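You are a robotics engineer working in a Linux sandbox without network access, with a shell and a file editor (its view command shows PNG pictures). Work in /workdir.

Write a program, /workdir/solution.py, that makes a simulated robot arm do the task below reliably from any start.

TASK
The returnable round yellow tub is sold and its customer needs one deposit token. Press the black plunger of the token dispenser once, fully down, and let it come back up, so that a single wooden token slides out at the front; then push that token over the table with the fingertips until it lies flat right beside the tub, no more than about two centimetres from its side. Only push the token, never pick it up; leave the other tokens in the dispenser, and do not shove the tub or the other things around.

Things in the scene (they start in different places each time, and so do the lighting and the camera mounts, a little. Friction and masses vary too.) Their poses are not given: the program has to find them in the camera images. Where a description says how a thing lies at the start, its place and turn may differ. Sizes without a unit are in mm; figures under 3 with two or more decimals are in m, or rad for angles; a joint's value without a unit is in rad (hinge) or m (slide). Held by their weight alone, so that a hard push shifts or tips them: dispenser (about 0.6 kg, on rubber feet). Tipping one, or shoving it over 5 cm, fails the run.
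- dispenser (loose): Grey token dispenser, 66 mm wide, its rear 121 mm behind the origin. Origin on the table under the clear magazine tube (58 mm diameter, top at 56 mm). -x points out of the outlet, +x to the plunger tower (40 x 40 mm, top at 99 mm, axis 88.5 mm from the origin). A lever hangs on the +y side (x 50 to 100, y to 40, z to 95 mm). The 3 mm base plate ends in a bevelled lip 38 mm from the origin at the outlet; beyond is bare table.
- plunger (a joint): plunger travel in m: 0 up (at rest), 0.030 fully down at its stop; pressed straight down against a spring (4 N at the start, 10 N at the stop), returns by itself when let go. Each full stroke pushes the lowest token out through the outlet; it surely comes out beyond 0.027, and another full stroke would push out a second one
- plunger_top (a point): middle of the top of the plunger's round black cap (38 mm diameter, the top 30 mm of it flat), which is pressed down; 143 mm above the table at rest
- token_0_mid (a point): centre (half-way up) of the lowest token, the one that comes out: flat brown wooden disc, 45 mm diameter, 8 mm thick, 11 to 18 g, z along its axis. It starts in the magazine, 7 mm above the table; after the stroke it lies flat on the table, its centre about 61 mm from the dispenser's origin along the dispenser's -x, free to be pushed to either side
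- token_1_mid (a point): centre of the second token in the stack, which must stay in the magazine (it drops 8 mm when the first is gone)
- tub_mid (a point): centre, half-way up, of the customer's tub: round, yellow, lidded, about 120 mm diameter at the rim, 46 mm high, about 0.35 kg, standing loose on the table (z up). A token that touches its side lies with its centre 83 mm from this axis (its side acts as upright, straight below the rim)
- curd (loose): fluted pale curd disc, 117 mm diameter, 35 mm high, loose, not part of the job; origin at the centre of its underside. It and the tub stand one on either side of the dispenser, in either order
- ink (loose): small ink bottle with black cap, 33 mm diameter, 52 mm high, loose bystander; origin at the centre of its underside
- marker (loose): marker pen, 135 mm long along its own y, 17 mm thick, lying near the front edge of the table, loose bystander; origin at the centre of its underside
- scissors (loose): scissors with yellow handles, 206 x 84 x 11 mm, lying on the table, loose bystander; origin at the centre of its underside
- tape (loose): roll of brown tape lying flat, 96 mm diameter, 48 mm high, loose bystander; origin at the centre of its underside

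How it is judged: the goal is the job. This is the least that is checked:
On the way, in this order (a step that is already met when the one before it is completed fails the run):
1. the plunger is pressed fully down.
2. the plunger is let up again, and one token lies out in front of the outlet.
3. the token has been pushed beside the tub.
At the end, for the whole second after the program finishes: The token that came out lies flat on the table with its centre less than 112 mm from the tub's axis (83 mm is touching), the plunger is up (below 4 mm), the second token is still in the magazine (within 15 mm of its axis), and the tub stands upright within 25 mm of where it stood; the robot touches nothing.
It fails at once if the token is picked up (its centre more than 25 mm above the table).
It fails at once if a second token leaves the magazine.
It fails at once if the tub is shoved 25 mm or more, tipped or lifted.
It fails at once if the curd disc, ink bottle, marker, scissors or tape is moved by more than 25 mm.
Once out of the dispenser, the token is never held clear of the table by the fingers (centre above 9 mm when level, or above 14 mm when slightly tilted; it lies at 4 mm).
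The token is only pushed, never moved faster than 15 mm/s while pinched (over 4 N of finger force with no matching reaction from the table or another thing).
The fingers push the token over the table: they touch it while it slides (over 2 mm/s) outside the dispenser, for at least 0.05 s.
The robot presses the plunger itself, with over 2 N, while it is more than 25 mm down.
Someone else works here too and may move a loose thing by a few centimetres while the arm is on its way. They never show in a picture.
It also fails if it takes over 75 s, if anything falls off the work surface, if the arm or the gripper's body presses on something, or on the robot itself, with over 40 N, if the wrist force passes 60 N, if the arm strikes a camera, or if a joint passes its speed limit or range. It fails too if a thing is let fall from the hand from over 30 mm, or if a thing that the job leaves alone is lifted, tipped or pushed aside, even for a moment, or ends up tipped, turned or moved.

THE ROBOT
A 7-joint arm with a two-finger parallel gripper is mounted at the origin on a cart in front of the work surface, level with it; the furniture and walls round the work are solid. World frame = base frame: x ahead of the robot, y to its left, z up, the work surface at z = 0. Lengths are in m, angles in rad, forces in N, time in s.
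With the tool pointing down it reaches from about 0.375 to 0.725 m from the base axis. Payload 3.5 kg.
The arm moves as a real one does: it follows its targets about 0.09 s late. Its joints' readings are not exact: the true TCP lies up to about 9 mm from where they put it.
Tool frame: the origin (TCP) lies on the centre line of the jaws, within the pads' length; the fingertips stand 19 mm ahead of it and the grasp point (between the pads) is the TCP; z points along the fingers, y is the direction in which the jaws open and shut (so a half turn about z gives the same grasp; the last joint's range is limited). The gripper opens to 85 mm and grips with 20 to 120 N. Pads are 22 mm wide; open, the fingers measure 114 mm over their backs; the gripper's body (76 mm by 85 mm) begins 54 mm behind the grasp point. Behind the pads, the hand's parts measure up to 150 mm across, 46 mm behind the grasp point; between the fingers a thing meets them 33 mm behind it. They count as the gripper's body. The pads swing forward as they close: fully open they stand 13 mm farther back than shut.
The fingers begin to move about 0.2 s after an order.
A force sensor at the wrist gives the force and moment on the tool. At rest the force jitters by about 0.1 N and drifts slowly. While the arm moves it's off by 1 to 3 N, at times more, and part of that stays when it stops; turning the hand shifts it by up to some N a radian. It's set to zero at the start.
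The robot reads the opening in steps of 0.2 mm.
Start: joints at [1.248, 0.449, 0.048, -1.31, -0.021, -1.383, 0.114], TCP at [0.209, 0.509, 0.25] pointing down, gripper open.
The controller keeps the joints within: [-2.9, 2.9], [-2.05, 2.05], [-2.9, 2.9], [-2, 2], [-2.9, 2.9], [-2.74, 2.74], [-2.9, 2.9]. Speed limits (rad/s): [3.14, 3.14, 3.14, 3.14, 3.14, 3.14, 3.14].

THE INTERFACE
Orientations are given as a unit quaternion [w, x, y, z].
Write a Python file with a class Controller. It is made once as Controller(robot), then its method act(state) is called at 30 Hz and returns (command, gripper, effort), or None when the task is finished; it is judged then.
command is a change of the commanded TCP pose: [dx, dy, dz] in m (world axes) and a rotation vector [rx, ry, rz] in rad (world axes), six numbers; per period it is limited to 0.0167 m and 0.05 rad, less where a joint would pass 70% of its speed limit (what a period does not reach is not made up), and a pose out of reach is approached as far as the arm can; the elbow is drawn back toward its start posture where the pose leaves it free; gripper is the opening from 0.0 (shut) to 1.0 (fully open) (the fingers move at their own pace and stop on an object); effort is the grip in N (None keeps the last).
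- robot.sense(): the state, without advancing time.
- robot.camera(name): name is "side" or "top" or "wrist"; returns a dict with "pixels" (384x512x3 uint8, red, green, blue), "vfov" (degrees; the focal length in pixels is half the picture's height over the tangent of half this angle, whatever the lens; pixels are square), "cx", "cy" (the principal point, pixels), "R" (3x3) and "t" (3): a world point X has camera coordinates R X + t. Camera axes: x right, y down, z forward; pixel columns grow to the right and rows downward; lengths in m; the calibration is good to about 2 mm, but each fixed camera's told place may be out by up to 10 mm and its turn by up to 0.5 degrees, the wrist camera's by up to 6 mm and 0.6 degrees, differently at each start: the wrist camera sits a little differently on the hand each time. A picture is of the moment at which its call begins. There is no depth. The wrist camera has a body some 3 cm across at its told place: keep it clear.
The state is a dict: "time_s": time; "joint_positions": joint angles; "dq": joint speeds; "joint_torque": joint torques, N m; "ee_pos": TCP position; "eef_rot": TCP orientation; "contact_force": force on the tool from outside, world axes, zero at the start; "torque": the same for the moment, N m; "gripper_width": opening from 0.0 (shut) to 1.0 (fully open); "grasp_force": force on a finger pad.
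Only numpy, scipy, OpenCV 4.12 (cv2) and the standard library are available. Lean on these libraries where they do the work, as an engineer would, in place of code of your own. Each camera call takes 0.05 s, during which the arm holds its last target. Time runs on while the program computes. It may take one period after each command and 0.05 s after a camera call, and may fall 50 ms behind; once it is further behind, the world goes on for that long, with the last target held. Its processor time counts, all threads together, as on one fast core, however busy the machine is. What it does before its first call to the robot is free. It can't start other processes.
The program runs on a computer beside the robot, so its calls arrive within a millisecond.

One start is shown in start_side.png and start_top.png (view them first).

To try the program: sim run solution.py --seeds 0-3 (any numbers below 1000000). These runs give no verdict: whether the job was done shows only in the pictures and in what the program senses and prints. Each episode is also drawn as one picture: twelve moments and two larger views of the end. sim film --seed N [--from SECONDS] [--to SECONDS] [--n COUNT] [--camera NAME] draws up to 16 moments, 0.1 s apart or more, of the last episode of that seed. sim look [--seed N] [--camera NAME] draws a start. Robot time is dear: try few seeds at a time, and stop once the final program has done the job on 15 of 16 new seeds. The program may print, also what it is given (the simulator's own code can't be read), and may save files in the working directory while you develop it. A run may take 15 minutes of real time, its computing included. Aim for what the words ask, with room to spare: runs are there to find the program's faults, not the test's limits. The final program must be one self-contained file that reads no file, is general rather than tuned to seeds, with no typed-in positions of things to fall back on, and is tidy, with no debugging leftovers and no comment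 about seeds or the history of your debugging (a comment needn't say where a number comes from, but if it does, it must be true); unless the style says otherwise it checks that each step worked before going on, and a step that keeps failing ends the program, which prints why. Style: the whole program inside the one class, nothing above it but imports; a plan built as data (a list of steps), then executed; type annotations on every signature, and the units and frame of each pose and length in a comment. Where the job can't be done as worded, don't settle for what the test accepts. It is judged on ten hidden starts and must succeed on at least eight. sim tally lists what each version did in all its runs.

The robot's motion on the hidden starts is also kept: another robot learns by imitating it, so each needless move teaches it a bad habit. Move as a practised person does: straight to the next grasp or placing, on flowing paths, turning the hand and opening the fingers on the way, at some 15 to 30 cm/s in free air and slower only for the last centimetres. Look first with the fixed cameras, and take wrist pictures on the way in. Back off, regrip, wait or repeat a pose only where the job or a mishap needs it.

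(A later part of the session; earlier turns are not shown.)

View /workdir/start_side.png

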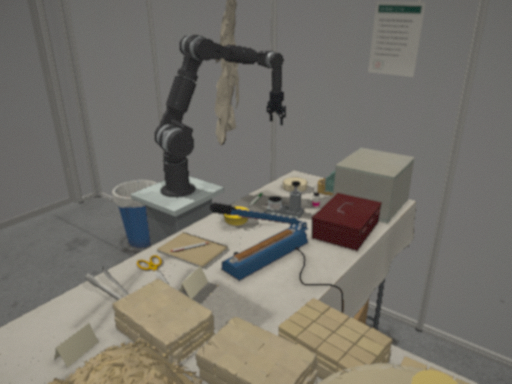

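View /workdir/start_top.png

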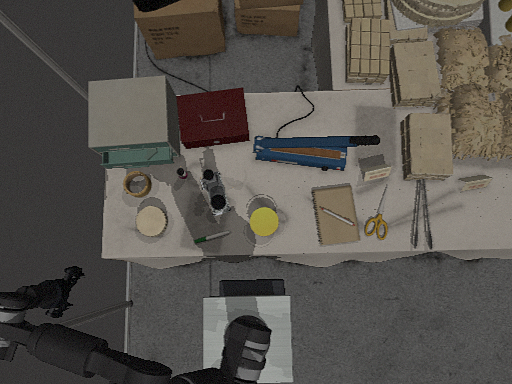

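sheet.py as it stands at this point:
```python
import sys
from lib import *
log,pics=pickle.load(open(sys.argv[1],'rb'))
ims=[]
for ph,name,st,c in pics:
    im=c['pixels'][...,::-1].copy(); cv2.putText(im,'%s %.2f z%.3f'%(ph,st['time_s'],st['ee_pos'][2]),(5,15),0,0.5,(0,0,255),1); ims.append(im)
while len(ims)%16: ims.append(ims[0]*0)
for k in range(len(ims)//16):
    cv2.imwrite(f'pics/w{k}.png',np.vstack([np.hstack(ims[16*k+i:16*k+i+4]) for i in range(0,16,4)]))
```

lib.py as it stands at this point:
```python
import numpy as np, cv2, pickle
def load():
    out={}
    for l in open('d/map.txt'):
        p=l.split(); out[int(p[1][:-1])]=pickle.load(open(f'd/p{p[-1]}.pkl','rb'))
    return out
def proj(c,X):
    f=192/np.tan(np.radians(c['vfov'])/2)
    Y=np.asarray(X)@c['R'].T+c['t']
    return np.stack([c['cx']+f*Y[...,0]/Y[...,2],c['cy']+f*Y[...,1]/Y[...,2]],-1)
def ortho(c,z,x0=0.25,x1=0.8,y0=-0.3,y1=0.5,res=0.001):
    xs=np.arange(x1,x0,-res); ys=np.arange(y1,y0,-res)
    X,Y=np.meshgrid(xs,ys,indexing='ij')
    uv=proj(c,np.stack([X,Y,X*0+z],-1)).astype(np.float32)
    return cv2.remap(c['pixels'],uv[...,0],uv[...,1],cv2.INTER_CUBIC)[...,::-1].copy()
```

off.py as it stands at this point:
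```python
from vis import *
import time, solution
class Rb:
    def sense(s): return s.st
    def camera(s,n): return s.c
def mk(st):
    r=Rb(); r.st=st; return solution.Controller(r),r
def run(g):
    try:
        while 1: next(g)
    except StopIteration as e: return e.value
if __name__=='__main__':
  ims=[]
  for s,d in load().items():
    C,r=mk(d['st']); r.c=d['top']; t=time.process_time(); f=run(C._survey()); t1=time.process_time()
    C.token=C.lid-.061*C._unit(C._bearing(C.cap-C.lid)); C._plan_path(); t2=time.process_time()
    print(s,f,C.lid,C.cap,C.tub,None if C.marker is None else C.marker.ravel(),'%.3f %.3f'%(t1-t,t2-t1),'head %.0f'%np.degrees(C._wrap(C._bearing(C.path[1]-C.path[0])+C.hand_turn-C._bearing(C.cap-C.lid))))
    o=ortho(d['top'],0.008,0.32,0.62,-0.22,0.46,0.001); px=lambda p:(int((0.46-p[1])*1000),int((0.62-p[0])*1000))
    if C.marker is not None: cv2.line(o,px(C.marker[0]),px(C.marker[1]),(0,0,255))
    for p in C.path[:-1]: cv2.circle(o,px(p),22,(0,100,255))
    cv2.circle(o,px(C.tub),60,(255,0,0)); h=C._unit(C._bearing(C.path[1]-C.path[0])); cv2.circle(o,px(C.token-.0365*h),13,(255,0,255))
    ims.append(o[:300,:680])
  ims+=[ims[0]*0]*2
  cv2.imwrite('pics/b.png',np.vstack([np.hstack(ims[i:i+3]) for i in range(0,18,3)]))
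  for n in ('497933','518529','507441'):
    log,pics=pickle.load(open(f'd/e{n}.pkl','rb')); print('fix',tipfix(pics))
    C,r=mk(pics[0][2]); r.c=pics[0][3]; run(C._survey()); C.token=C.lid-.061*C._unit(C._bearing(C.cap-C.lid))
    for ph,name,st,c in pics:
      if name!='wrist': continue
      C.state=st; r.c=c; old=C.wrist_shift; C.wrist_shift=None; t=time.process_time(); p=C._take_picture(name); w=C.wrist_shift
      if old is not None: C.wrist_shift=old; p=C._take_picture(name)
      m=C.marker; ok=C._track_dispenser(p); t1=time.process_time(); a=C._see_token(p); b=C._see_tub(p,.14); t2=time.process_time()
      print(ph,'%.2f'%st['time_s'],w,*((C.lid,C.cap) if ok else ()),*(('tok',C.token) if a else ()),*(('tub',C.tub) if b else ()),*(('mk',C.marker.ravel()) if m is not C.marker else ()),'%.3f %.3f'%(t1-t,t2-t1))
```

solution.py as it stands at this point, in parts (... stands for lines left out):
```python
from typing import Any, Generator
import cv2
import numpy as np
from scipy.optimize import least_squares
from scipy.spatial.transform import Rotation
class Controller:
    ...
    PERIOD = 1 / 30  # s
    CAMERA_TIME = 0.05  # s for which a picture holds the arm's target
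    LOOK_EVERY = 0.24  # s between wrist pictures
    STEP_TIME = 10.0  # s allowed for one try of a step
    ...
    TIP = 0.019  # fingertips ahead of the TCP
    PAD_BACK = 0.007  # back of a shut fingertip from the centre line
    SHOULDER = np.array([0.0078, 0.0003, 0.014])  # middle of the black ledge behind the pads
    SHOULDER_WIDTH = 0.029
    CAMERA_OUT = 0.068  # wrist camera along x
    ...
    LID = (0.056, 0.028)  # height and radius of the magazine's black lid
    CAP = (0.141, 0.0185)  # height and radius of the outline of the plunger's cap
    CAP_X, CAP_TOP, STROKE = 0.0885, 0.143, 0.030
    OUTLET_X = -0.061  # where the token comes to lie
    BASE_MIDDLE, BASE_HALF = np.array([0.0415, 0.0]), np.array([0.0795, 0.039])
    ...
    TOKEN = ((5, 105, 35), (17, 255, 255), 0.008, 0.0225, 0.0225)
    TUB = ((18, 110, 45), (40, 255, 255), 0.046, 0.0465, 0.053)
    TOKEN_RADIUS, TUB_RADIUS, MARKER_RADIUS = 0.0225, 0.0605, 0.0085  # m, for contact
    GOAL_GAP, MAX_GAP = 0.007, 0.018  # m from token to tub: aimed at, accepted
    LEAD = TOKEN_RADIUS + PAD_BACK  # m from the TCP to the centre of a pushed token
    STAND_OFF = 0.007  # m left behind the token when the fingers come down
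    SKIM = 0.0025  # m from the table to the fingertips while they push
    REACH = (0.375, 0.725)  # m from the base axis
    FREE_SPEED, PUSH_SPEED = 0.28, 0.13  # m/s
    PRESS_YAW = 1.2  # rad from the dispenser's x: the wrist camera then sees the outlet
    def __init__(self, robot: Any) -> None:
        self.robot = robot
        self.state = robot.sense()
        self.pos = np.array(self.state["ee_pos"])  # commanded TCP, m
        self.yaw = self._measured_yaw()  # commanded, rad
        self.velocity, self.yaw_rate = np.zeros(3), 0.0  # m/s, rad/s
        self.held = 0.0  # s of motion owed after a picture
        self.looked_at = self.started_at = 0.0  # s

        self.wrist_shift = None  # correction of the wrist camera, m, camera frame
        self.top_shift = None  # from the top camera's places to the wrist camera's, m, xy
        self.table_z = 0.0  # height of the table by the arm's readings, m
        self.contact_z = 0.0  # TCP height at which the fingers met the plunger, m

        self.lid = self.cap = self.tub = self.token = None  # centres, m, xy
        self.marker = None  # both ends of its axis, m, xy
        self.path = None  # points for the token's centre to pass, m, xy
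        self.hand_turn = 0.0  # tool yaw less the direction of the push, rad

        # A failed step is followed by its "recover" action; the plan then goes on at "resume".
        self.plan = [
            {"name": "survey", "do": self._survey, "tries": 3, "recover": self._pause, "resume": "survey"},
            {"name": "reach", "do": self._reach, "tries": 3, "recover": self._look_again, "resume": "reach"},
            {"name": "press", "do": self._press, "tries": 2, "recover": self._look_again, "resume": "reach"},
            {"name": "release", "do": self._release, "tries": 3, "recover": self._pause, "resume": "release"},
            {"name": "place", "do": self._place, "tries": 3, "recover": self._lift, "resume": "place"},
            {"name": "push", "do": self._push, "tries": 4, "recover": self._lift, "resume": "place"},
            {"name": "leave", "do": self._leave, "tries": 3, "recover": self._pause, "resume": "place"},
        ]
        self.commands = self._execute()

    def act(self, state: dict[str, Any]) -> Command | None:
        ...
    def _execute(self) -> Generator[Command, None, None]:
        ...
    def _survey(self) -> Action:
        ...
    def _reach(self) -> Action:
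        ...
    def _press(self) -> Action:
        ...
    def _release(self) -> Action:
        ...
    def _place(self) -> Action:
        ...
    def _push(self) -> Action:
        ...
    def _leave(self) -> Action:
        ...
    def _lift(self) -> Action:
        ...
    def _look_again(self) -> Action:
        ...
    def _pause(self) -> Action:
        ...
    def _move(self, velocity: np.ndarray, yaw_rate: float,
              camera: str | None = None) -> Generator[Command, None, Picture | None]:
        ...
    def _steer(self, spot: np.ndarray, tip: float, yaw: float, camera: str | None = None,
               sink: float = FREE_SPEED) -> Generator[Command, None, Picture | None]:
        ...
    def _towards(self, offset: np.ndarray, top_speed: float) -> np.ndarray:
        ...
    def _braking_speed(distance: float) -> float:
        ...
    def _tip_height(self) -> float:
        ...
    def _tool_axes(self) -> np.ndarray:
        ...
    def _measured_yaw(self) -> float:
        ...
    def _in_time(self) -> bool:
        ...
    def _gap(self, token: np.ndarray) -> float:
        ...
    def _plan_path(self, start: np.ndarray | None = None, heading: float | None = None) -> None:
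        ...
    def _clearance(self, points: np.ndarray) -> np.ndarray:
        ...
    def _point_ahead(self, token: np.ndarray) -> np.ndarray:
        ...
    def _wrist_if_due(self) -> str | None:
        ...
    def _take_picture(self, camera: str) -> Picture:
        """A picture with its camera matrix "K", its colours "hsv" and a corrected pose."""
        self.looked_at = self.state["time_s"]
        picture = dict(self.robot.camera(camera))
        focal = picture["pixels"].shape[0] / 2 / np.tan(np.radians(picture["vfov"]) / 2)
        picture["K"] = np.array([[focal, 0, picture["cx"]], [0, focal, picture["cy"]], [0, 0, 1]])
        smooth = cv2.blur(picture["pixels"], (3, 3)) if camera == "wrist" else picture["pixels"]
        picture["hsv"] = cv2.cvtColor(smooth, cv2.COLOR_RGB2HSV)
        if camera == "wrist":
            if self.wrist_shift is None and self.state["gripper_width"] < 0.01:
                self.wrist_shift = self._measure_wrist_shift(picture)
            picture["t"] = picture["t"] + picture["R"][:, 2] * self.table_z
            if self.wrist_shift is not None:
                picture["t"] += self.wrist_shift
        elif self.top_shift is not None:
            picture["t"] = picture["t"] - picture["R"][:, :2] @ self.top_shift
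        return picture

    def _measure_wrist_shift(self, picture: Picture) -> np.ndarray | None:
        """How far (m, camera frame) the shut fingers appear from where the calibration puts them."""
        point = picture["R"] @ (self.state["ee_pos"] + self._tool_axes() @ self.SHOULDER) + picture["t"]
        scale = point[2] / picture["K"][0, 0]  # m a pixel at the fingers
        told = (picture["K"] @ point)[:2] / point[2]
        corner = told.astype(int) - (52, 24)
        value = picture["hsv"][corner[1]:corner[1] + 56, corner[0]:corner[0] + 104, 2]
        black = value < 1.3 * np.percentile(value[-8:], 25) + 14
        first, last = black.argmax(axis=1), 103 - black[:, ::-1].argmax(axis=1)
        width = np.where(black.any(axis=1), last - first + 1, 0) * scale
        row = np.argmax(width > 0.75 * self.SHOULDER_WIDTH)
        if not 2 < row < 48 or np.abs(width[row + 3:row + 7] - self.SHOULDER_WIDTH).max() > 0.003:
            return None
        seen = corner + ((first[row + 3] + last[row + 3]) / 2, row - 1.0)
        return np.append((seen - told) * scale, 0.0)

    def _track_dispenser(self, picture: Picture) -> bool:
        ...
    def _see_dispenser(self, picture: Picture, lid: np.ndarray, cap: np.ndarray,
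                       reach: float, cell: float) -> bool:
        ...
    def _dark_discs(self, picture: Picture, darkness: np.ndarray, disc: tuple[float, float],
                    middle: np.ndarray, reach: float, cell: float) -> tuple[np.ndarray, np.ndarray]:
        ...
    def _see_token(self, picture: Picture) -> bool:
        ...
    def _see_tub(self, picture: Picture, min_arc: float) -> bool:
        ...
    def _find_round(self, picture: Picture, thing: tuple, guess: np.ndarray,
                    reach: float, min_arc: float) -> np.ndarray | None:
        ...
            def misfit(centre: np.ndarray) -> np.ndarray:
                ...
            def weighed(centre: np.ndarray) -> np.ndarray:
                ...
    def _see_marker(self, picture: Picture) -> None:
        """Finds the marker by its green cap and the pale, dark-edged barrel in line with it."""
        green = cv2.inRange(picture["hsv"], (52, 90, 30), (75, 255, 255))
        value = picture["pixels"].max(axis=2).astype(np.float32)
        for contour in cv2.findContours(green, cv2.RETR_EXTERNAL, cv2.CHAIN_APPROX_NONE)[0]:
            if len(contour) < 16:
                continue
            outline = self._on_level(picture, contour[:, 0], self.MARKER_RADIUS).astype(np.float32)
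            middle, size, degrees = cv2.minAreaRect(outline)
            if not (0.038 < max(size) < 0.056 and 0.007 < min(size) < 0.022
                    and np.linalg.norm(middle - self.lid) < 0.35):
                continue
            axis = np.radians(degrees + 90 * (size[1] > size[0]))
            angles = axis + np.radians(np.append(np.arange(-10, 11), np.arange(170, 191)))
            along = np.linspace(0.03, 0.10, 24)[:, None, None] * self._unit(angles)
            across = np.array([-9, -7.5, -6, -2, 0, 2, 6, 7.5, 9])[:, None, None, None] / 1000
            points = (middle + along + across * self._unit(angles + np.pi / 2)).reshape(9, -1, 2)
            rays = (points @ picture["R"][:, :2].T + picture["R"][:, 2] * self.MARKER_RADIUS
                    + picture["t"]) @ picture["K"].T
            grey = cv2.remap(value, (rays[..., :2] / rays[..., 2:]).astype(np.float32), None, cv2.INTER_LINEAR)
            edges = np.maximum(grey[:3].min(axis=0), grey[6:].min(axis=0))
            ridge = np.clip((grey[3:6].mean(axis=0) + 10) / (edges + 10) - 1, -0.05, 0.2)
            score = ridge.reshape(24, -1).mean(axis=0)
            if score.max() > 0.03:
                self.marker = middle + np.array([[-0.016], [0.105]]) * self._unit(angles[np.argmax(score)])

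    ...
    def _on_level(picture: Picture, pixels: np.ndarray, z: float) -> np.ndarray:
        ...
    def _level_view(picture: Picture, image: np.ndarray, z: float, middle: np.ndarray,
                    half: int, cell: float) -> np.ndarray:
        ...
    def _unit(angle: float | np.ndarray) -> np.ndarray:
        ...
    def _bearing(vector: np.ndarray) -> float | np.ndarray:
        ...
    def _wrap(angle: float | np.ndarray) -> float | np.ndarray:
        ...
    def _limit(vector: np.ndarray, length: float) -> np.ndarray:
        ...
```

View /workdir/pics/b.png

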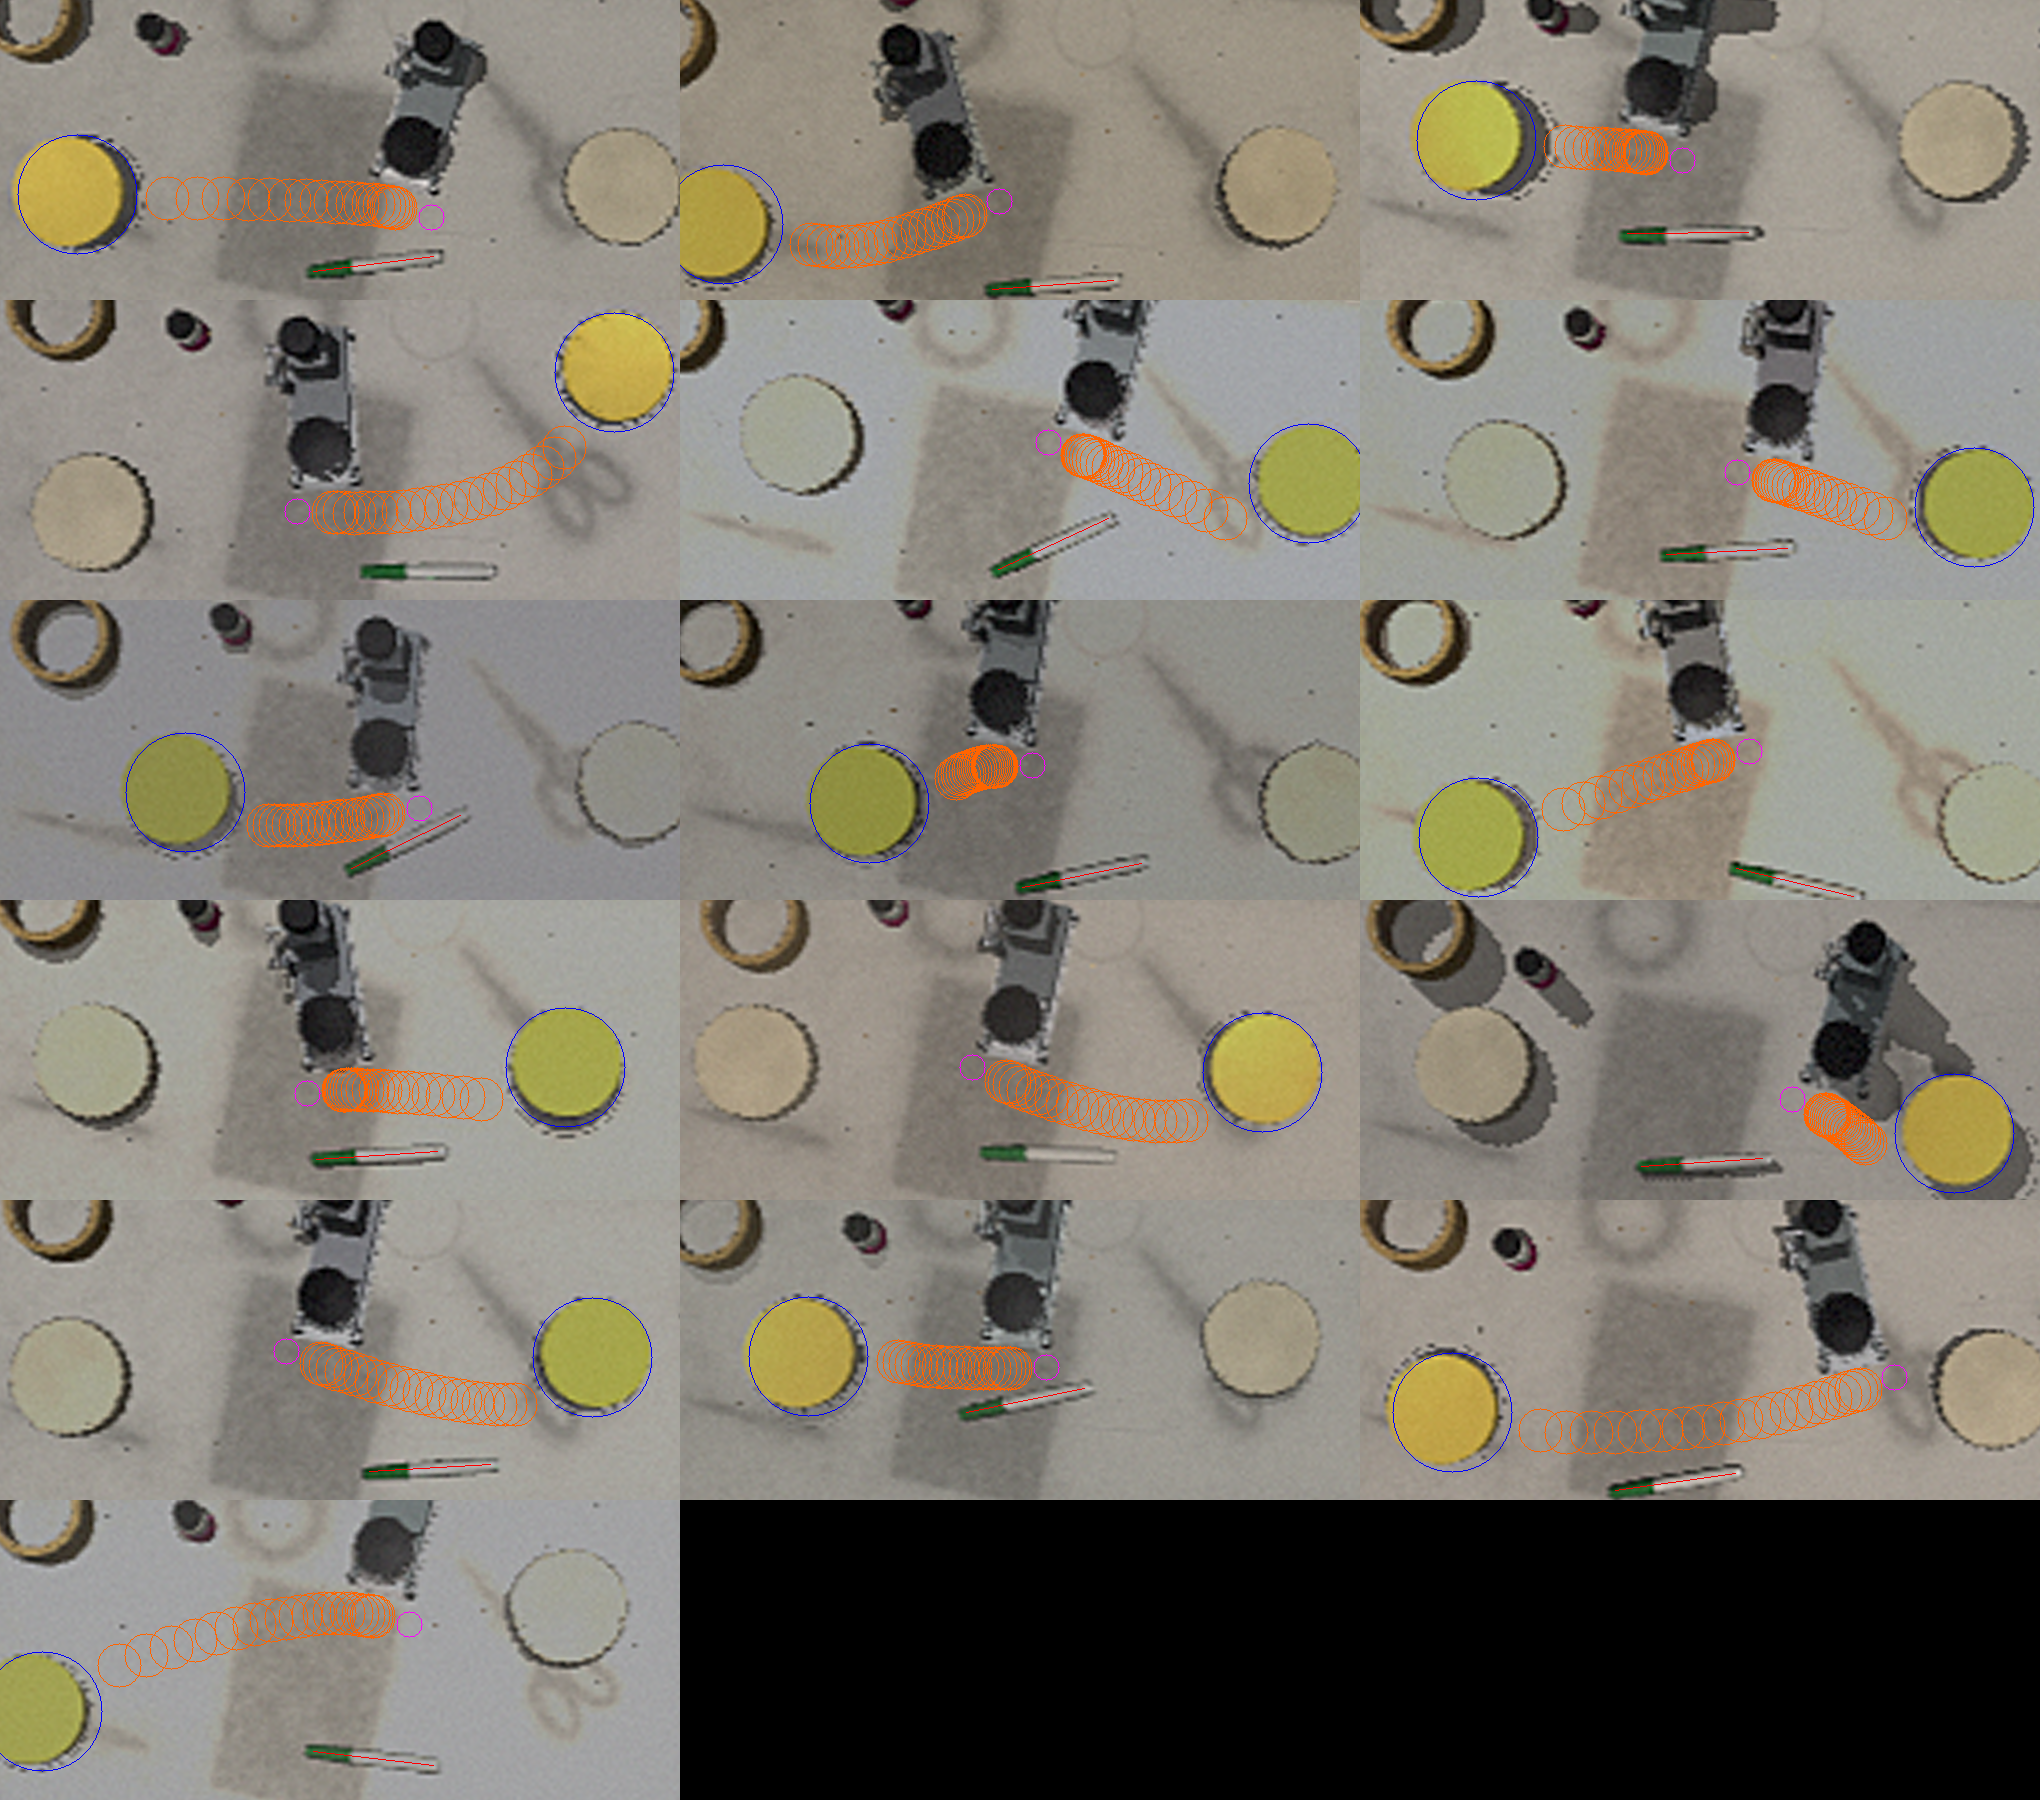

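```bash
cd /workdir; python3 - <<'E'
s=open('solution.py').read()
def rep(a,b):
    global s
    assert s.count(a)==1,a
    s=s.replace(a,b)
rep('''        self.wrist_shift = None  # correction of the wrist camera, m, camera frame
''','''        self.brightest = 0  # each wrist pixel at its brightest: only the hand stays black
        self.wrist_shift = np.zeros(3)  # correction of the wrist camera, m, camera frame
''')
rep('''            if self.wrist_shift is None and self.state["gripper_width"] < 0.01:
                self.wrist_shift = self._measure_wrist_shift(picture)
            picture["t"] = picture["t"] + picture["R"][:, 2] * self.table_z
            if self.wrist_shift is not None:
                picture["t"] += self.wrist_shift
''','''            if self.state["gripper_width"] < 0.01 and self.state["grasp_force"] < 0.5:
                self._see_fingers(picture)
            picture["t"] = picture["t"] + picture["R"][:, 2] * self.table_z + self.wrist_shift
''')
rep('''    def _measure_wrist_shift(self, picture: Picture) -> np.ndarray | None:
        """How far (m, camera frame) the shut fingers appear from where the calibration puts them."""
''','''    def _see_fingers(self, picture: Picture) -> None:
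        """Corrects the wrist camera by how far the shut fingers appear from their told place."""
        self.brightest = np.maximum(self.brightest, picture["hsv"][..., 2])
''')
rep('value = picture["hsv"][corner[1]:corner[1] + 56, corner[0]:corner[0] + 104, 2]','value = self.brightest[corner[1]:corner[1] + 56, corner[0]:corner[0] + 104]')
rep('black = value < 1.3 * np.percentile(value[-8:], 25) + 14','black = value < 1.3 * np.percentile(value[-8:], 25) + 22')
rep('''        if not 2 < row < 48 or np.abs(width[row + 3:row + 7] - self.SHOULDER_WIDTH).max() > 0.003:
            return None
        seen = corner + ((first[row + 3] + last[row + 3]) / 2, row - 1.0)
        return np.append((seen - told) * scale, 0.0)
''','''        if 2 < row < 48 and np.abs(width[row + 3:row + 7] - self.SHOULDER_WIDTH).max() < 0.003:
            shift = (corner + ((first[row + 3] + last[row + 3]) / 2, row - 1.0) - told) * scale
            if np.linalg.norm(shift) < 0.009:
                self.wrist_shift = np.append(shift, 0.0)
''')
rep('0.038 < max(size) < 0.056 and 0.007 < min(size)','0.034 < max(size) < 0.056 and 0.006 < min(size)')
open('solution.py','w').write(s)
E
sed -i 's/old=C.wrist_shift; C.wrist_shift=None; //; /if old is not None/d' off.py; python3 off.py | cut -c1-170 | grep -vE '^(desc|over|push 1[2-4])'
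cat > dev_tail.py <<'E'

import pickle
_Base=Controller
class Controller(_Base):
    def __init__(s,robot):
        s.log=[]; s.pics=[]; s.ph=''; s.n=None; s.ev=[]
        super().__init__(robot)
        def wrap(step):
            f=step['do']
            def g():
                s.ph=step['name']; t=s.state['time_s']; r=yield from f()
                s.ev.append('%s %.1f'%(s.ph,s.state['time_s'])+(' z%.1f'%(1000*s.table_z) if s.ph in('press','place','push') else '')); return r
            step['do']=g
        for st in s.plan: wrap(st)
    def _take_picture(s,cam):
        p=super()._take_picture(cam)
        if s.n is None: s.n='%06d'%(abs(p['t'][1])*1e6)
        s.pics.append((s.ph,cam,s.state,{k:v for k,v in p.items() if k!='hsv'})); return p
    def act(s,st):
        c=super().act(st)
        s.log.append((s.ph,st,s.pos.copy(),dict(yaw=s.yaw,token=s.token,tub=s.tub,lid=s.lid,cap=s.cap,marker=s.marker,path=s.path,turn=s.hand_turn,npic=len(s.pics),tz=s.table_z)))
        if c is None:
            print('ID',s.n,'|',' | '.join(s.ev)); print('shifts',(s.wrist_shift*1000).round(1),None if s.top_shift is None else (s.top_shift*1000).round(1))
            s.ph='end'; s._take_picture('top')
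            pickle.dump((s.log,s.pics),open('d/r%s.pkl'%s.n,'wb'))
        return c
E
cat solution.py dev_tail.py > dev.py; sim run dev.py --seeds 3,6,14 2>&1 | tail -30
```

```text
0 None [0.47  0.046] [0.554 0.02 ] [0.4257 0.382 ] [0.3489 0.1465 0.3638 0.0264] 0.058 0.007 head 3
1 None [0.464 0.19 ] [0.548 0.212] [0.3955 0.4164] [0.3306 0.1472 0.3391 0.0265] 0.042 0.006 head 7
2 None [0.526 0.158] [0.612 0.136] [0.4798 0.3439] [0.3865 0.1927 0.387  0.0717] 0.043 0.006 head 2
3 None [0.468 0.132] [0.556 0.14 ] [ 0.5471 -0.1545] [ 0.3488  0.093   0.3473 -0.028 ] 0.041 0.006 head -7
4 None [0.524 0.042] [0.608 0.02 ] [ 0.4362 -0.168 ] [0.3505 0.1415 0.401  0.0315] 0.044 0.006 head -5
5 None [0.5   0.038] [0.586 0.026] [ 0.4129 -0.1546] [0.3658 0.1532 0.3718 0.0323] 0.043 0.006 head -4
6 None [0.466 0.074] [0.554 0.07 ] [0.4276 0.2748] [ 0.352   0.1081  0.4045 -0.0009] 0.046 0.006 head 12
7 None [0.514 0.134] [0.6  0.12] [0.4163 0.2702] [ 0.333   0.1172  0.3567 -0.0014] 0.041 0.006 head 10
8 None [0.52  0.116] [0.606 0.13 ] [0.3822 0.3415] [ 0.3519  0.0839  0.3234 -0.0337] 0.044 0.006 head 5
9 None [0.49  0.126] [0.576 0.14 ] [ 0.4527 -0.1052] [0.3609 0.1433 0.3682 0.0225] 0.042 0.006 head -4
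10 None [0.498 0.12 ] [0.584 0.1  ] [ 0.4472 -0.1226] [0.3687 0.1534 0.363  0.0325] 0.042 0.006 head -5
11 None [ 0.464 -0.022] [ 0.55  -0.046] [ 0.3868 -0.1346] [0.3537 0.178  0.3614 0.0572] 0.045 0.006 head -9
12 None [0.516 0.126] [0.6   0.108] [ 0.4626 -0.1328] [ 0.3482  0.09    0.3551 -0.0308] 0.042 0.006 head -7
13 None [0.512 0.12 ] [0.598 0.106] [0.4632 0.3311] [0.4077 0.1738 0.431  0.055 ] 0.044 0.006 head 10
14 None [ 0.49  -0.026] [ 0.574 -0.006] [0.4078 0.3676] [0.3299 0.2046 0.3467 0.0847] 0.046 0.006 head 6
15 None [0.562 0.07 ] [0.648 0.046] [0.4082 0.4175] [0.3687 0.1463 0.3548 0.0261] 0.048 0.007 head 4
fix [0.0021 0.0021 0.    ]
 0.05 [0. 0. 0.] 0.012 0.001
app 0.45 [0. 0. 0.] 0.012 0.001
app 0.80 [0. 0. 0.] 0.012 0.001
app 1.15 [0. 0. 0.] 0.013 0.001
app 1.50 [0. 0. 0.] 0.013 0.001
app 1.85 [0.0021 0.0023 0.    ] 0.013 0.002
app 2.20 [0.0021 0.0022 0.    ] 0.013 0.002
app 2.55 [0.0022 0.0022 0.    ] [0.47 0.14] [0.56  0.145] mk [ 0.3456  0.1029  0.3588 -0.0173] 0.017 0.001
app 2.90 [0.0021 0.0023 0.    ] [0.47 0.14] [0.559 0.144] 0.018 0.001
app 3.25 [0.0021 0.0022 0.    ] [0.47 0.14] [0.559 0.145] 0.019 0.001
hover 3.57 [0.0022 0.0022 0.    ] [0.469 0.14 ] [0.559 0.145] 0.019 0.001
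down 6.20 [0.0022 0.0022 0.    ] tok [0.4065 0.1369] 0.014 0.004
up 7.05 [0.0022 0.0022 0.    ] [0.47 0.14] [0.56  0.145] tok [0.4066 0.1368] 0.019 0.004
touch 11.88 [0.0022 0.0022 0.    ] tok [0.4112 0.1362] 0.013 0.004
push 15.78 [0.0022 0.0023 0.    ] tok [ 0.4225 -0.0775] tub [ 0.5502 -0.1541] 0.014 0.008
fix [ 0.0012 -0.0011  0.    ]
 0.05 [0. 0. 0.] 0.013 0.001
app 0.47 [0. 0. 0.] 0.013 0.001
app 0.82 [0. 0. 0.] 0.013 0.001
app 1.18 [0. 0. 0.] 0.014 0.001
app 1.52 [ 0.0013 -0.0013  0.    ] 0.014 0.001
app 1.88 [ 0.0013 -0.0013  0.    ] 0.013 0.001
app 2.23 [ 0.0013 -0.0013  0.    ] 0.014 0.002
app 2.58 [ 0.0013 -0.0013  0.    ] 0.015 0.001
app 2.92 [ 0.0013 -0.0013  0.    ] [0.533 0.036] [0.619 0.015] mk [0.3586 0.1338 0.405  0.022 ] 0.019 0.001
app 3.27 [ 0.0013 -0.0013  0.    ] [0.533 0.035] [0.619 0.015] mk [0.3597 0.1295 0.406  0.0177] 0.019 0.002
hover 3.59 [ 0.0013 -0.0013  0.    ] [0.533 0.035] [0.619 0.015] mk [0.3602 0.1284 0.4077 0.0172] 0.019 0.002
down 6.22 [ 0.0013 -0.0013  0.    ] tok [0.4744 0.05  ] 0.013 0.007
up 7.08 [ 0.0013 -0.0013  0.    ] [0.534 0.035] [0.619 0.015] tok [0.4717 0.05  ] 0.018 0.007
touch 11.91 [ 0.0013 -0.0013  0.    ] tok [0.4743 0.0522] 0.013 0.005
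push 15.01 [ 0.0013 -0.0013  0.    ] tok [ 0.462  -0.0566] 0.014 0.005
push 15.81 [ 0.0013 -0.0013  0.    ] tok [ 0.4617 -0.057 ] tub [ 0.4469 -0.1777] 0.014 0.009
fix [ 0.0032 -0.0034  0.    ]
 0.05 [0. 0. 0.] 0.013 0.001
app 0.50 [0. 0. 0.] 0.014 0.001
app 0.85 [0. 0. 0.] 0.013 0.001
app 1.20 [0. 0. 0.] 0.013 0.001
app 1.55 [0. 0. 0.] 0.013 0.001
app 1.90 [ 0.003  -0.0031  0.    ] 0.014 0.001
app 2.25 [ 0.003  -0.0031  0.    ] 0.013 0.001
app 2.60 [ 0.003  -0.0031  0.    ] 0.014 0.001
app 2.95 [ 0.003  -0.0031  0.    ] 0.013 0.001
app 3.30 [ 0.003  -0.0031  0.    ] [0.503 0.034] [0.59  0.024] mk [0.3693 0.1502 0.3753 0.0293] 0.019 0.002
hover 3.62 [ 0.003  -0.0031  0.    ] [0.503 0.034] [0.59  0.024] 0.019 0.002
down 6.25 [ 0.003  -0.0031  0.    ] tok [0.4427 0.0429] 0.013 0.006
up 7.10 [ 0.003  -0.0031  0.    ] [0.503 0.034] [0.591 0.024] tok [0.4404 0.0422] 0.019 0.007
touch 11.93 [ 0.003 -0.003  0.   ] tok [0.4421 0.0417] 0.013 0.007
push 15.03 [ 0.003  -0.0031  0.    ] 0.013 0.007
push 15.83 [ 0.003  -0.0031  0.    ] tub [ 0.4147 -0.1618] 0.013 0.010
seed 3: ran (11.15 s)
  peaks (forces smoothed over 0.04 s; joint_speed as a share of its limit): {'wrist_N': 19.13, 'joint_speed': 0.48}
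  printed:
    Done: the token lies 9 mm from the tub's side.
    ID 497933 | survey 0.0 | reach 2.4 | press 3.7 z5.0 | release 4.2 | place 6.5 z3.1 | push 9.1 z3.1 | leave 9.8
    shifts [2.1 2.3 0. ] [2.5 6. ]
seed 6: ran (10.08 s)
  peaks (forces smoothed over 0.04 s; joint_speed as a share of its limit): {'wrist_N': 20.5, 'joint_speed': 0.39}
  printed:
    Done: the token lies 6 mm from the tub's side.
    ID 491414 | survey 0.0 | reach 2.6 | press 3.9 z4.9 | release 4.4 | place 6.7 z2.9 | push 8.0 z2.9 | leave 8.7
    shifts [4.1 3.6 0. ] [ 2.  -0.5]
seed 14: ran (14.37 s)
  peaks (forces smoothed over 0.04 s; joint_speed as a share of its limit): {'wrist_N': 18.04, 'joint_speed': 0.37}
  printed:
    reach failed: the wrist camera shows no plunger under the fingers
    Done: the token lies 7 mm from the tub's side.
    ID 518400 | survey 0.0 | reach 4.0 | reach 5.0 | press 6.5 z5.0 | release 7.0 | place 9.2 z3.1 | push 12.3 z3.1 | leave 13.0
    shifts [3. 4. 0.] [ 0. -1.]
seed 3 drawn, picture: /workdir/pics/film_33_3.png
seed 6 drawn, picture: /workdir/pics/film_33_6.png
seed 14 drawn, picture: /workdir/pics/film_33_14.png
3 run
```

```bash
cd /workdir; python3 sheet.py d/r518400.pkl; cat > plot.py <<'E'
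import sys
from lib import *
rows=[]
for n in sys.argv[1:]:
    log,pics=pickle.load(open(f'd/r{n}.pkl','rb'))
    t=np.array([l[1]['time_s'] for l in log]); P=np.array([l[1]['ee_pos'] for l in log]); F=np.array([l[1]['contact_force'][2] for l in log])
    v=np.linalg.norm(np.diff(P,axis=0),axis=1)/np.diff(t)
    im=np.full((400,1300,3),255,np.uint8)
    def pl(x,y,c): cv2.polylines(im,[np.c_[x,y].astype(np.int32)],False,c,1,cv2.LINE_AA)
    for k in (0.1,0.2,0.3): pl([0,1300],[390-k*1200]*2,(220,)*3)
    pl(t[1:]*100,390-v*1200,(255,0,0)); pl(t*100,390-P[:,2]*1200,(0,150,0)); pl(t*100,390-F*12,(0,0,255)); pl(t*100,250-np.array([l[3]['yaw'] for l in log])*100,(0,150,255))
    for ph,nm,st,c in pics: cv2.circle(im,(int(st['time_s']*100),8),3,(0,0,0) if nm=='wrist' else (255,0,255),-1)
    cv2.putText(im,n,(1150,30),0,0.7,(0,0,0))
    o=ortho(pics[0][3],0.008,0.25,0.65,-0.22,0.48,0.001)[:400,:700].copy(); px=lambda p:(int((0.48-p[1])*1000),int((0.65-p[0])*1000))
    cv2.polylines(o,[np.array([px(p) for p in P])],False,(255,0,0),1,cv2.LINE_AA); L=log[-1][3]
    if L['path'] is not None: cv2.polylines(o,[np.array([px(p) for p in L['path'][:-1]])],False,(0,255,0),1,cv2.LINE_AA)
    for l in log:
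        if l[0] in('push','leave'): cv2.circle(o,px(l[3]['token']),2,(0,0,255),-1)
    cv2.circle(o,px(L['tub']),60,(255,0,255)); cv2.circle(o,px(L['lid']),28,(255,0,255))
    if L['token'] is not None: cv2.circle(o,px(L['token']),22,(0,0,255))
    if L['marker'] is not None: cv2.line(o,px(L['marker'][0]),px(L['marker'][1]),(0,0,255))
    rows.append(np.hstack([im,o]))
cv2.imwrite('pics/p.png',np.vstack(rows))
E
python3 plot.py 497933 491414 518400
```

View /workdir/pics/w0.png

View /workdir/pics/p.png

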